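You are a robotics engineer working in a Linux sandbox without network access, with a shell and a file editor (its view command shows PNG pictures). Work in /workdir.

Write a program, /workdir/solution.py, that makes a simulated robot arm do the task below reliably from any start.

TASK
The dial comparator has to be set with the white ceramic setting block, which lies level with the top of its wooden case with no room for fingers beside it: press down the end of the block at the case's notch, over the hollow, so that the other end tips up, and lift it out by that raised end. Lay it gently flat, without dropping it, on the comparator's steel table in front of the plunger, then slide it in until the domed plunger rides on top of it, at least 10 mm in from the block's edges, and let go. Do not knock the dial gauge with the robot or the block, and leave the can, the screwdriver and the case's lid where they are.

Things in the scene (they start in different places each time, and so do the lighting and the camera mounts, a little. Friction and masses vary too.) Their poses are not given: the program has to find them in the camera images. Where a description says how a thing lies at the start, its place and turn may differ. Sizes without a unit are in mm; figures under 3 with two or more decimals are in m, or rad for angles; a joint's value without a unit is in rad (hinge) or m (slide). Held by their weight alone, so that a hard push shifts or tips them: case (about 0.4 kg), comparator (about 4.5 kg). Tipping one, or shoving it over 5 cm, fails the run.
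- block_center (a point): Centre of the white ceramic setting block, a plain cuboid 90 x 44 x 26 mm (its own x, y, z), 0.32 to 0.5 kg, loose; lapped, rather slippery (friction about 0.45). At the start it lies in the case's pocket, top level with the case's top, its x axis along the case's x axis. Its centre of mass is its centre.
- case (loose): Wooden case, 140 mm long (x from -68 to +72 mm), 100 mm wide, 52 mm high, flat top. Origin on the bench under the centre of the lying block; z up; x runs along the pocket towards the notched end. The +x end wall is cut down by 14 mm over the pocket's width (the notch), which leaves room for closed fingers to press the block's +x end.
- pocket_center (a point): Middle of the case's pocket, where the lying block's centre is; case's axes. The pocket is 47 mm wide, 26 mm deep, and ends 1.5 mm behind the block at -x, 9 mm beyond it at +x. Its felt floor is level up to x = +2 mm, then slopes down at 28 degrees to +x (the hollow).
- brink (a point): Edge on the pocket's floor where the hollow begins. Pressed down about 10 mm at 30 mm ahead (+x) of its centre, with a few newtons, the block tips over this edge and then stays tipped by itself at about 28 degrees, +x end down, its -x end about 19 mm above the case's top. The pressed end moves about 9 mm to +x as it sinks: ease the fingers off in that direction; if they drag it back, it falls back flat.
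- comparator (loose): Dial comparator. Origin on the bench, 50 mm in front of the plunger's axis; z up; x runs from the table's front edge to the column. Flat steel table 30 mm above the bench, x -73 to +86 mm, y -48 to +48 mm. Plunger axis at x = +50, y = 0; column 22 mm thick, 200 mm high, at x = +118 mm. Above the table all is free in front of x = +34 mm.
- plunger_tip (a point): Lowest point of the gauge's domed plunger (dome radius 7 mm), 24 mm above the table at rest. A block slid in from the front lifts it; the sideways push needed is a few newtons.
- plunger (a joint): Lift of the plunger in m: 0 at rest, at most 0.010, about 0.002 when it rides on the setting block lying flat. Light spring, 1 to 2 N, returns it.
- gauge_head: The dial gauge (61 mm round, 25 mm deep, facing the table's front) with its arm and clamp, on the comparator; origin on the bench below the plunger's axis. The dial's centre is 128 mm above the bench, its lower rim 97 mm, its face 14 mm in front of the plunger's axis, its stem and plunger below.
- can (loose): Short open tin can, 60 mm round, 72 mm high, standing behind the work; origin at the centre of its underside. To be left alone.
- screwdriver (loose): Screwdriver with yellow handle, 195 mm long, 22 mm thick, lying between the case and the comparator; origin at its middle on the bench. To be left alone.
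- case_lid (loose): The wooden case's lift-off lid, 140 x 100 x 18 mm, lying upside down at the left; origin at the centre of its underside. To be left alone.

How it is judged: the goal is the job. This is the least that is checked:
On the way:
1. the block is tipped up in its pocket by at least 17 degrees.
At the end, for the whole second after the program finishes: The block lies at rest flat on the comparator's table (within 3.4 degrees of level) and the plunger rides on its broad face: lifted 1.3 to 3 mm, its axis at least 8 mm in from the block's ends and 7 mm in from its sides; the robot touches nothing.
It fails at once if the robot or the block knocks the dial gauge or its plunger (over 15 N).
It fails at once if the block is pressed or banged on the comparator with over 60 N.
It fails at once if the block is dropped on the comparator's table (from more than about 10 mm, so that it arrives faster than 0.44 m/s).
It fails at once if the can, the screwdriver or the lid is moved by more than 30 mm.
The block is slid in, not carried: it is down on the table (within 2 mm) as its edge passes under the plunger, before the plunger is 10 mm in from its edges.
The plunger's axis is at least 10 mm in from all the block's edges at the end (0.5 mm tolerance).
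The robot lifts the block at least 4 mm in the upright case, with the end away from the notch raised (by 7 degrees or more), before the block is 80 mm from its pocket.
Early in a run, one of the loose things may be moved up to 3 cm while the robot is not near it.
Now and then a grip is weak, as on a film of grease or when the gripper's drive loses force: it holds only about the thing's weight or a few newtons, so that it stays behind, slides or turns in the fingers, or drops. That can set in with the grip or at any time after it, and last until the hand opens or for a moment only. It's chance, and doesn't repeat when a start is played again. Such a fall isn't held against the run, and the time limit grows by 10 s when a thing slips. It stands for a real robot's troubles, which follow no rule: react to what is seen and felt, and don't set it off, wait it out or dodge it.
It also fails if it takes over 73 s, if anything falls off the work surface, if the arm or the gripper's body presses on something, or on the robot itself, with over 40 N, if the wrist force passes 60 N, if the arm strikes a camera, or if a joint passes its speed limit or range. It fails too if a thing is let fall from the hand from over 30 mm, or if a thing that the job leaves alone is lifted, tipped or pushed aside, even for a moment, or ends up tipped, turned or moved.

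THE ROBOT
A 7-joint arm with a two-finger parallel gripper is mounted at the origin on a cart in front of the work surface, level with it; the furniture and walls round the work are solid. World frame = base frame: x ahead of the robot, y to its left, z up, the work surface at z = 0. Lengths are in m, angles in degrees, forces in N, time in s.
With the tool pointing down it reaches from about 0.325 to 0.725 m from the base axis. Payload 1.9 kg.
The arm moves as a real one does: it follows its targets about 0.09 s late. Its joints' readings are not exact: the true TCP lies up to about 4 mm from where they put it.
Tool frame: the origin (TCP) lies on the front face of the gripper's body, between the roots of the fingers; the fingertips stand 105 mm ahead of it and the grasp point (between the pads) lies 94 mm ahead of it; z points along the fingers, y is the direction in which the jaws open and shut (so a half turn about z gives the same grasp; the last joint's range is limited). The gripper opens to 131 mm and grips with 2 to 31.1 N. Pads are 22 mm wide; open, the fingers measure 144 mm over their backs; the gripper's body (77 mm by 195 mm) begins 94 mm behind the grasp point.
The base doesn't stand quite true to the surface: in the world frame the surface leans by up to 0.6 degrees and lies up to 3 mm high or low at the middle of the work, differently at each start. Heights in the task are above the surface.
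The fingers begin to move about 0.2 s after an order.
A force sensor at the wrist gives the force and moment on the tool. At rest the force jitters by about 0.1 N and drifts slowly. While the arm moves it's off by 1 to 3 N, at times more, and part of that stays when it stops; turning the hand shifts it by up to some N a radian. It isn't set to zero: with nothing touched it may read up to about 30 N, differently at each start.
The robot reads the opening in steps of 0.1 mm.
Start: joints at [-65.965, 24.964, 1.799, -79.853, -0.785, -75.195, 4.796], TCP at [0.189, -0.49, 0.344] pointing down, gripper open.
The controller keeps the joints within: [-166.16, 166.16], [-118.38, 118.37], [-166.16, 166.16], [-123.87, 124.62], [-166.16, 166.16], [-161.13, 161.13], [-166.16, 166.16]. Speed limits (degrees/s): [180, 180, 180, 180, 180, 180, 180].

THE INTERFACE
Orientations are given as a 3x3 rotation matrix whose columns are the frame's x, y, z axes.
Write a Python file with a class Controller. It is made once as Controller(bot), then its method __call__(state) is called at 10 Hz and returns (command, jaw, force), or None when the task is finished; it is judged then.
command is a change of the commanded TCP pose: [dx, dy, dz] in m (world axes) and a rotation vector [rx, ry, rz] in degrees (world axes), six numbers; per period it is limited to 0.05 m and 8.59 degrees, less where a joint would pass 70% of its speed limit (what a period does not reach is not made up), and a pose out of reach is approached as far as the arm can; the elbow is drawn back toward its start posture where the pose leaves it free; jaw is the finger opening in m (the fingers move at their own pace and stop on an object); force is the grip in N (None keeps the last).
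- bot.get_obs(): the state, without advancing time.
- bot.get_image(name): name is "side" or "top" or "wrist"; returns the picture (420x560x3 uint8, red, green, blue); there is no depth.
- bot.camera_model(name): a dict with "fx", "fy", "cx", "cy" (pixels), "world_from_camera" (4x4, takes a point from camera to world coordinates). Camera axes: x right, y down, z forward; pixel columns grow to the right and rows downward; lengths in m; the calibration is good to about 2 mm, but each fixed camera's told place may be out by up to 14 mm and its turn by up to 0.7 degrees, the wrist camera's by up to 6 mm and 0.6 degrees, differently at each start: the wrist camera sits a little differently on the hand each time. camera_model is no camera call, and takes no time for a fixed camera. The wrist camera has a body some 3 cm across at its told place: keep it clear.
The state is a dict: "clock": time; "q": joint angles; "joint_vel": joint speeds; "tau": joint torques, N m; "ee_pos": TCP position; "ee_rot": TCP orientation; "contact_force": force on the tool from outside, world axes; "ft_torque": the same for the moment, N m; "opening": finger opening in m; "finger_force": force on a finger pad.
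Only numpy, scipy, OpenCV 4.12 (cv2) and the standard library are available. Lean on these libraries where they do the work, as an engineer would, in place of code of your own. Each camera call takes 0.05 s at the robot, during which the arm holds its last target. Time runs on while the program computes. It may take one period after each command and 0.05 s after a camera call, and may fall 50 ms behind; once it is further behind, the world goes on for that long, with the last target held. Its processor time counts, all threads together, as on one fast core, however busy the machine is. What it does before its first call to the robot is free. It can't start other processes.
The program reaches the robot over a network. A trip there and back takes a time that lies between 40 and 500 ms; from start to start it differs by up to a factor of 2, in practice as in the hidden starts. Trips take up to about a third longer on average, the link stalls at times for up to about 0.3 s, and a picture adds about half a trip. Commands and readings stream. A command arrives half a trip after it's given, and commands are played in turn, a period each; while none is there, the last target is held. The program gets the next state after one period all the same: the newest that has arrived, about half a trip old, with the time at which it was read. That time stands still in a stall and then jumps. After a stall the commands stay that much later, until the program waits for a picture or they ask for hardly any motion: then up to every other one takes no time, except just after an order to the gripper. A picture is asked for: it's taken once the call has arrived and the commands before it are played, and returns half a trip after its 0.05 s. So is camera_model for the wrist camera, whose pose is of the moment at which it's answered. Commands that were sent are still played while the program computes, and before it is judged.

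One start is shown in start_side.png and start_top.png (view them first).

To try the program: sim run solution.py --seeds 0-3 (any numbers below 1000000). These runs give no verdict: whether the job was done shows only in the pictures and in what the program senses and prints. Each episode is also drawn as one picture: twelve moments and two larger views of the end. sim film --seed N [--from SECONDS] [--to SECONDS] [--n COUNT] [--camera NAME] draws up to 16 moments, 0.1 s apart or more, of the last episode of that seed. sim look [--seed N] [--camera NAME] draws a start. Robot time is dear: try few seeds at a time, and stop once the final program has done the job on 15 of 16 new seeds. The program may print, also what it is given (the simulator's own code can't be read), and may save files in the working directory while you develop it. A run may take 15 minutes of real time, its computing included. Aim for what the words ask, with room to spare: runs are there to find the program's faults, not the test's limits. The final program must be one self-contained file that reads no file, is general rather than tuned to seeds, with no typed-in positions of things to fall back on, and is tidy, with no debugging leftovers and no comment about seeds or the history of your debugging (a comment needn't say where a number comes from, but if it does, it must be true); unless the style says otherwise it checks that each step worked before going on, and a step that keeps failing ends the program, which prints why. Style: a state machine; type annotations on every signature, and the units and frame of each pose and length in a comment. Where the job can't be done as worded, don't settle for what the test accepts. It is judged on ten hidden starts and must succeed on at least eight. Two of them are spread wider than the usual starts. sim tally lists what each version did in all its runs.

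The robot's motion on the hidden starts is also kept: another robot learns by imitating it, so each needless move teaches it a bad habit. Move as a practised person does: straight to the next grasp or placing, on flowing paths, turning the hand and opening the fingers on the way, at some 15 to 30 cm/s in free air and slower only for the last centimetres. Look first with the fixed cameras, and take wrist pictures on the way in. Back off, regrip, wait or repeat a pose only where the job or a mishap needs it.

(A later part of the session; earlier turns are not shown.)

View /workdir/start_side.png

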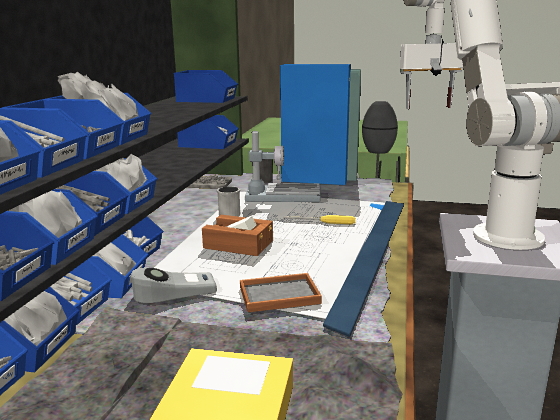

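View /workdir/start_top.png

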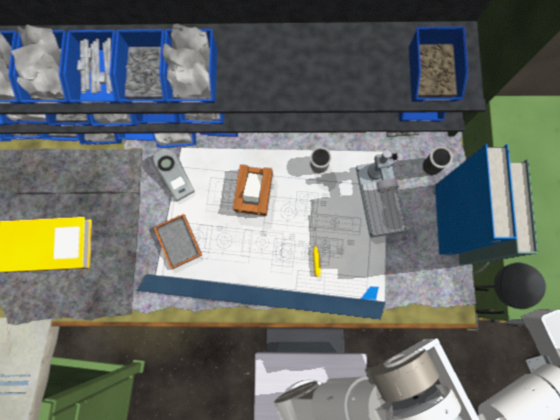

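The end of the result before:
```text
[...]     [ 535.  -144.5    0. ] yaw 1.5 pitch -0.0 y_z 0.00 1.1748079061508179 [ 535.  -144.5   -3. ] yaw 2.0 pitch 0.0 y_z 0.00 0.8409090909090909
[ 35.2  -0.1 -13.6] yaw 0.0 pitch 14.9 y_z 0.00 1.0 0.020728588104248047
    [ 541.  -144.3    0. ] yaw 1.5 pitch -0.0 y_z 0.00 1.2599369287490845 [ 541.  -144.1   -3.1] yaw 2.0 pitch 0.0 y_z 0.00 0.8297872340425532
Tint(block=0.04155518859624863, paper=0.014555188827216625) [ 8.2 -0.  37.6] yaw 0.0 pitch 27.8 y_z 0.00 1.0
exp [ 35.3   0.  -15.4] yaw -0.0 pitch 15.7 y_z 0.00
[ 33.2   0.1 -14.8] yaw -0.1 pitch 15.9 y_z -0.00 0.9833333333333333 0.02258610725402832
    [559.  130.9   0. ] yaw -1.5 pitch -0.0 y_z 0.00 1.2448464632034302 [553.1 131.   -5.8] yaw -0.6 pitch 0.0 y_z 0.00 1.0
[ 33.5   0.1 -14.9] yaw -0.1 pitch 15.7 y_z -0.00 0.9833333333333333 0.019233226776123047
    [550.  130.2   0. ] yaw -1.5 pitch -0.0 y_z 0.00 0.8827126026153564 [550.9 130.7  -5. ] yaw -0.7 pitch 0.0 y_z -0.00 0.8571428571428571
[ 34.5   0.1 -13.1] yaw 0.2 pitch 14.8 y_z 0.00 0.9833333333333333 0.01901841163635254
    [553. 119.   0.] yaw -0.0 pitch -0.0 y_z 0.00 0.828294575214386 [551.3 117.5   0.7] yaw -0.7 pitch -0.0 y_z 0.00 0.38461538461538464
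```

```bash
cd /workdir; sim run dev.py --seeds 2-5
```

```text
seed 2: ran (14.95 s, 0.22 s of it while the program computed)
  peaks (forces smoothed over 0.04 s; joint_speed as a share of its limit): {'wrist_N': 15.8, 'joint_speed': 0.26}
  printed:
    tag 6881
      0.0 > survey
           find_case [619.  222.2  -5.5] yaw -16.2 pitch -0.0 y_z 0.00
           find_comparator [ 579.9 -189.6    0. ] yaw -16.0 pitch -0.0 y_z 0.00 1.89
           calibrate_mount [ 4.2 -0.9 -0.7] 0.80
      0.4 > inspect_case
           find_case [600.8 218.6  -4.7] yaw -16.4 pitch -0.0 y_z 0.00
           block_in_case [ 7.9  0.1 37.8] yaw 0.0 pitch 27.8 y_z 0.00 0.98
      4.7 s  the block is tipped up already: no press
      4.7 > grasp
           find_comparator [ 594.7 -181.4    0. ] yaw -16.0 pitch -0.0 y_z 0.00 1.98
      6.0 > carry
      8.2 > inspect_table
           block_in_hand [ 32.   -0.6 -12.3] yaw -0.4 pitch 16.2 y_z -0.00 1.00 exp [ 32.5   0.  -12.7] yaw -0.0 pitch 16.0 y_z 0.00
           find_comparator [ 588.5 -183.4   -4.7] yaw -16.0 pitch -0.0 y_z 0.00 2.36
           refine_comparator [ 585.2 -181.8   -4.5] yaw -15.5 pitch 0.0 y_z -0.00 1.00
      8.3 > lay
     10.6 > slide
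     12.2 > release
     13.6 s  done: the plunger is 22 mm in from the block's end and 20 mm from its side
    Tint(block=0.02564374916255474, paper=-0.0033562504686415195)
seed 3: ran (14.79 s, 0.23 s of it while the program computed)
  peaks (forces smoothed over 0.04 s; joint_speed as a share of its limit): {'wrist_N': 17.79, 'joint_speed': 0.3}
  printed:
    tag 4778
      0.0 > survey
           find_case [ 550.1 -240.8   -5.2] yaw 2.7 pitch -0.0 y_z -0.00
           find_comparator [527.4 106.8   0. ] yaw -4.0 pitch -0.0 y_z 0.00 1.65
           calibrate_mount [-0.6 -0.2  2.6] 0.93
      0.4 > inspect_case
           find_case [ 546.5 -223.    -8.8] yaw 3.5 pitch 0.0 y_z -0.00
           block_in_case [ 8.8  0.5 37.1] yaw -0.0 pitch 28.0 y_z -0.00 0.52
      2.9 s  the block isn't seated in its pocket
      2.9 > find_block
           loose_block [ 552.7 -222.8   23.2] yaw 1.7 pitch 0.0 y_z 0.00
      3.7 > inspect_case
           find_case [ 546.2 -223.5   -8.7] yaw 3.5 pitch 0.0 y_z -0.00
           block_in_case [ 8.7 -0.1 37.2] yaw -0.0 pitch 28.0 y_z -0.00 0.68
      4.7 s  the block is tipped up already: no press
      4.7 > grasp
           find_comparator [550.5  98.    0. ] yaw -7.0 pitch -0.0 y_z 0.00 1.76
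      6.0 > carry
      8.2 > inspect_table
           block_in_hand [ 30.3  -0.4 -11.6] yaw -0.2 pitch 15.8 y_z -0.00 1.00 exp [ 31.8   0.  -13.4] yaw -0.0 pitch 16.2 y_z 0.00
           find_comparator [547.8 111.9  -8.8] yaw -5.5 pitch -0.0 y_z 0.00 1.68
           refine_comparator [543.9 111.5  -4.8] yaw -5.8 pitch -0.0 y_z 0.00 1.00
      8.4 > lay
     10.7 > slide
     12.3 > release
     13.5 s  done: the plunger is 22 mm in from the block's end and 20 mm from its side
    Tint(block=0.029943402856588364, paper=-0.005056596826761961)
seed 4: ran (16.75 s, 0.31 s of it while the program computed)
  peaks (forces smoothed over 0.04 s; joint_speed as a share of its limit): {'wrist_N': 13.29, 'joint_speed': 0.29}
  printed:
    tag 9309
      0.0 > survey
           find_case [600.1 188.1  -5.1] yaw -16.6 pitch -0.0 y_z 0.00
           find_comparator [ 568.4 -124.8    0. ] yaw -20.0 pitch -0.0 y_z 0.00 1.57
           calibrate_mount [-1.5 -0.3 -4. ] 0.77
      0.5 > inspect_case
           find_case [605.4 188.6  -3.6] yaw -16.3 pitch 0.0 y_z -0.00
           block_in_case [ 8.7  0.3 37.3] yaw 0.0 pitch 27.9 y_z 0.00 0.70
      4.5 s  the block is tipped up already: no press
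      4.5 > grasp
           find_comparator [ 590.5 -134.7    0. ] yaw -17.0 pitch -0.0 y_z 0.00 1.53
      5.8 > carry
      7.7 > inspect_table
           block_in_hand [ 30.5   0.6 -12.7] yaw 0.4 pitch 15.9 y_z 0.00 0.76 exp [ 31.9   0.  -14.4] yaw -0.0 pitch 16.1 y_z 0.00
           find_comparator [ 604.5 -136.9   -3.6] yaw -17.0 pitch -0.0 y_z 0.00 2.24
           refine_comparator [ 601.6 -135.7    0.1] yaw -17.8 pitch 0.0 y_z -0.00 0.99
      7.8 > lay
     10.0 > slide
     11.6 > release
     12.9 s  the block isn't seen lying in line on the table
     12.9 > find_block
           loose_block None
           loose_block None
     15.4 s  stopped in FIND_BLOCK: the block is nowhere to be seen
    Tint(block=0.006169485859572887, paper=-0.012830513529479504)
seed 5: ran (28.12 s, 0.96 s of it while the program computed)
  peaks (forces smoothed over 0.04 s; joint_speed as a share of its limit): {'wrist_N': 32.12, 'joint_speed': 0.42}
  printed:
    tag 2931
      0.0 > survey
           find_case [ 419.9 -242.4   -5.8] yaw -8.8 pitch -0.0 y_z -0.00
           find_comparator [564.1 165.7   0. ] yaw -44.0 pitch -0.0 y_z 0.00 1.49
           calibrate_mount [-4.4 -1.3 -2.4] 0.75
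      0.5 > inspect_case
           find_case [ 423.2 -240.2   -8.6] yaw -8.8 pitch 0.0 y_z -0.00
           block_in_case [ 8.3  0.  37.5] yaw 0.1 pitch 27.8 y_z 0.00 0.68
      2.8 s  the block is tipped up already: no press
      2.8 > grasp
           find_comparator [564.1 165.7   0. ] yaw -44.0 pitch -0.0 y_z 0.00 1.49
      4.1 > carry
      6.7 > inspect_table
           block_in_hand [-34.9   0.3 -12.9] yaw -0.4 pitch 114.2 y_z -0.00 0.90 exp [ 32.1   0.  -13.2] yaw -0.0 pitch 15.8 y_z 0.00
      6.8 s  the block has turned 98 degrees in the fingers
           find_comparator [568.9 201.1  -8.6] yaw -44.0 pitch -0.0 y_z 0.00 1.37
           refine_comparator [564.9 203.5  -3.3] yaw -43.9 pitch -0.0 y_z 0.00 0.65
      6.8 > lay
      7.4 s  the block touched down too early
      7.4 > carry
      8.5 > inspect_table
           block_in_hand [-47.2   0.1 -27. ] yaw -0.3 pitch 115.7 y_z -0.00 0.96 exp [-34.9   0.  -12.9] yaw -0.0 pitch 114.2 y_z 0.00
           find_comparator [553.  163.6  -3.3] yaw -43.9 pitch -0.0 y_z 0.00 1.38
           refine_comparator [549.5 167.7  -2.8] yaw -43.8 pitch -0.0 y_z -0.00 0.51
      8.7 > lay
      9.9 s  the block touched down too early
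      9.9 > carry
     10.2 s  the block caught on something
     10.6 > carry
     11.8 > inspect_table
           block_in_hand [-44.    0.7 -28.5] yaw -0.3 pitch 114.7 y_z -0.00 0.90 exp [-47.2   0.  -27. ] yaw -0.0 pitch 115.7 y_z 0.00
           find_comparator [572.8 155.6  -2.8] yaw -45.3 pitch -0.0 y_z 0.00 2.60
           refine_comparator [572.6 155.4  -3.3] yaw -44.6 pitch 0.0 y_z 0.00 0.97
     12.0 > lay
     13.2 s  the block touched down too early
     13.2 > carry
     13.4 s  the block caught on something
     13.8 > carry
     15.0 > inspect_table
           block_in_hand [-44.    1.7 -28.5] yaw -0.3 pitch 114.6 y_z -0.00 0.89 exp [-44.    0.  -28.5] yaw -0.0 pitch 114.7 y_z 0.00
           find_comparator [563.  162.6  -3.3] yaw -41.6 pitch -0.0 y_z 0.00 2.29
           refine_comparator [559.2 166.2  -3.1] yaw -42.2 pitch 0.0 y_z -0.00 1.00
     15.1 > lay
     19.4 s  the block has left the fingers
     19.4 > find_block
           loose_block [461.1 231.7  37.6] yaw 162.6 pitch 90.0 y_z 0.00
     20.9 > pick
     22.9 s  the fingers missed the block
     23.3 > find_block
           loose_block None
           loose_block None
     26.7 s  stopped in FIND_BLOCK: the block is nowhere to be seen
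    Tint(block=0.036813415586948395, paper=-0.016186583787202835)
seed 2 drawn, picture: /workdir/pics/film_8_2.png
seed 3 drawn, picture: /workdir/pics/film_8_3.png
seed 4 drawn, picture: /workdir/pics/film_8_4.png
seed 5 drawn, picture: /workdir/pics/film_8_5.png
4 run
```

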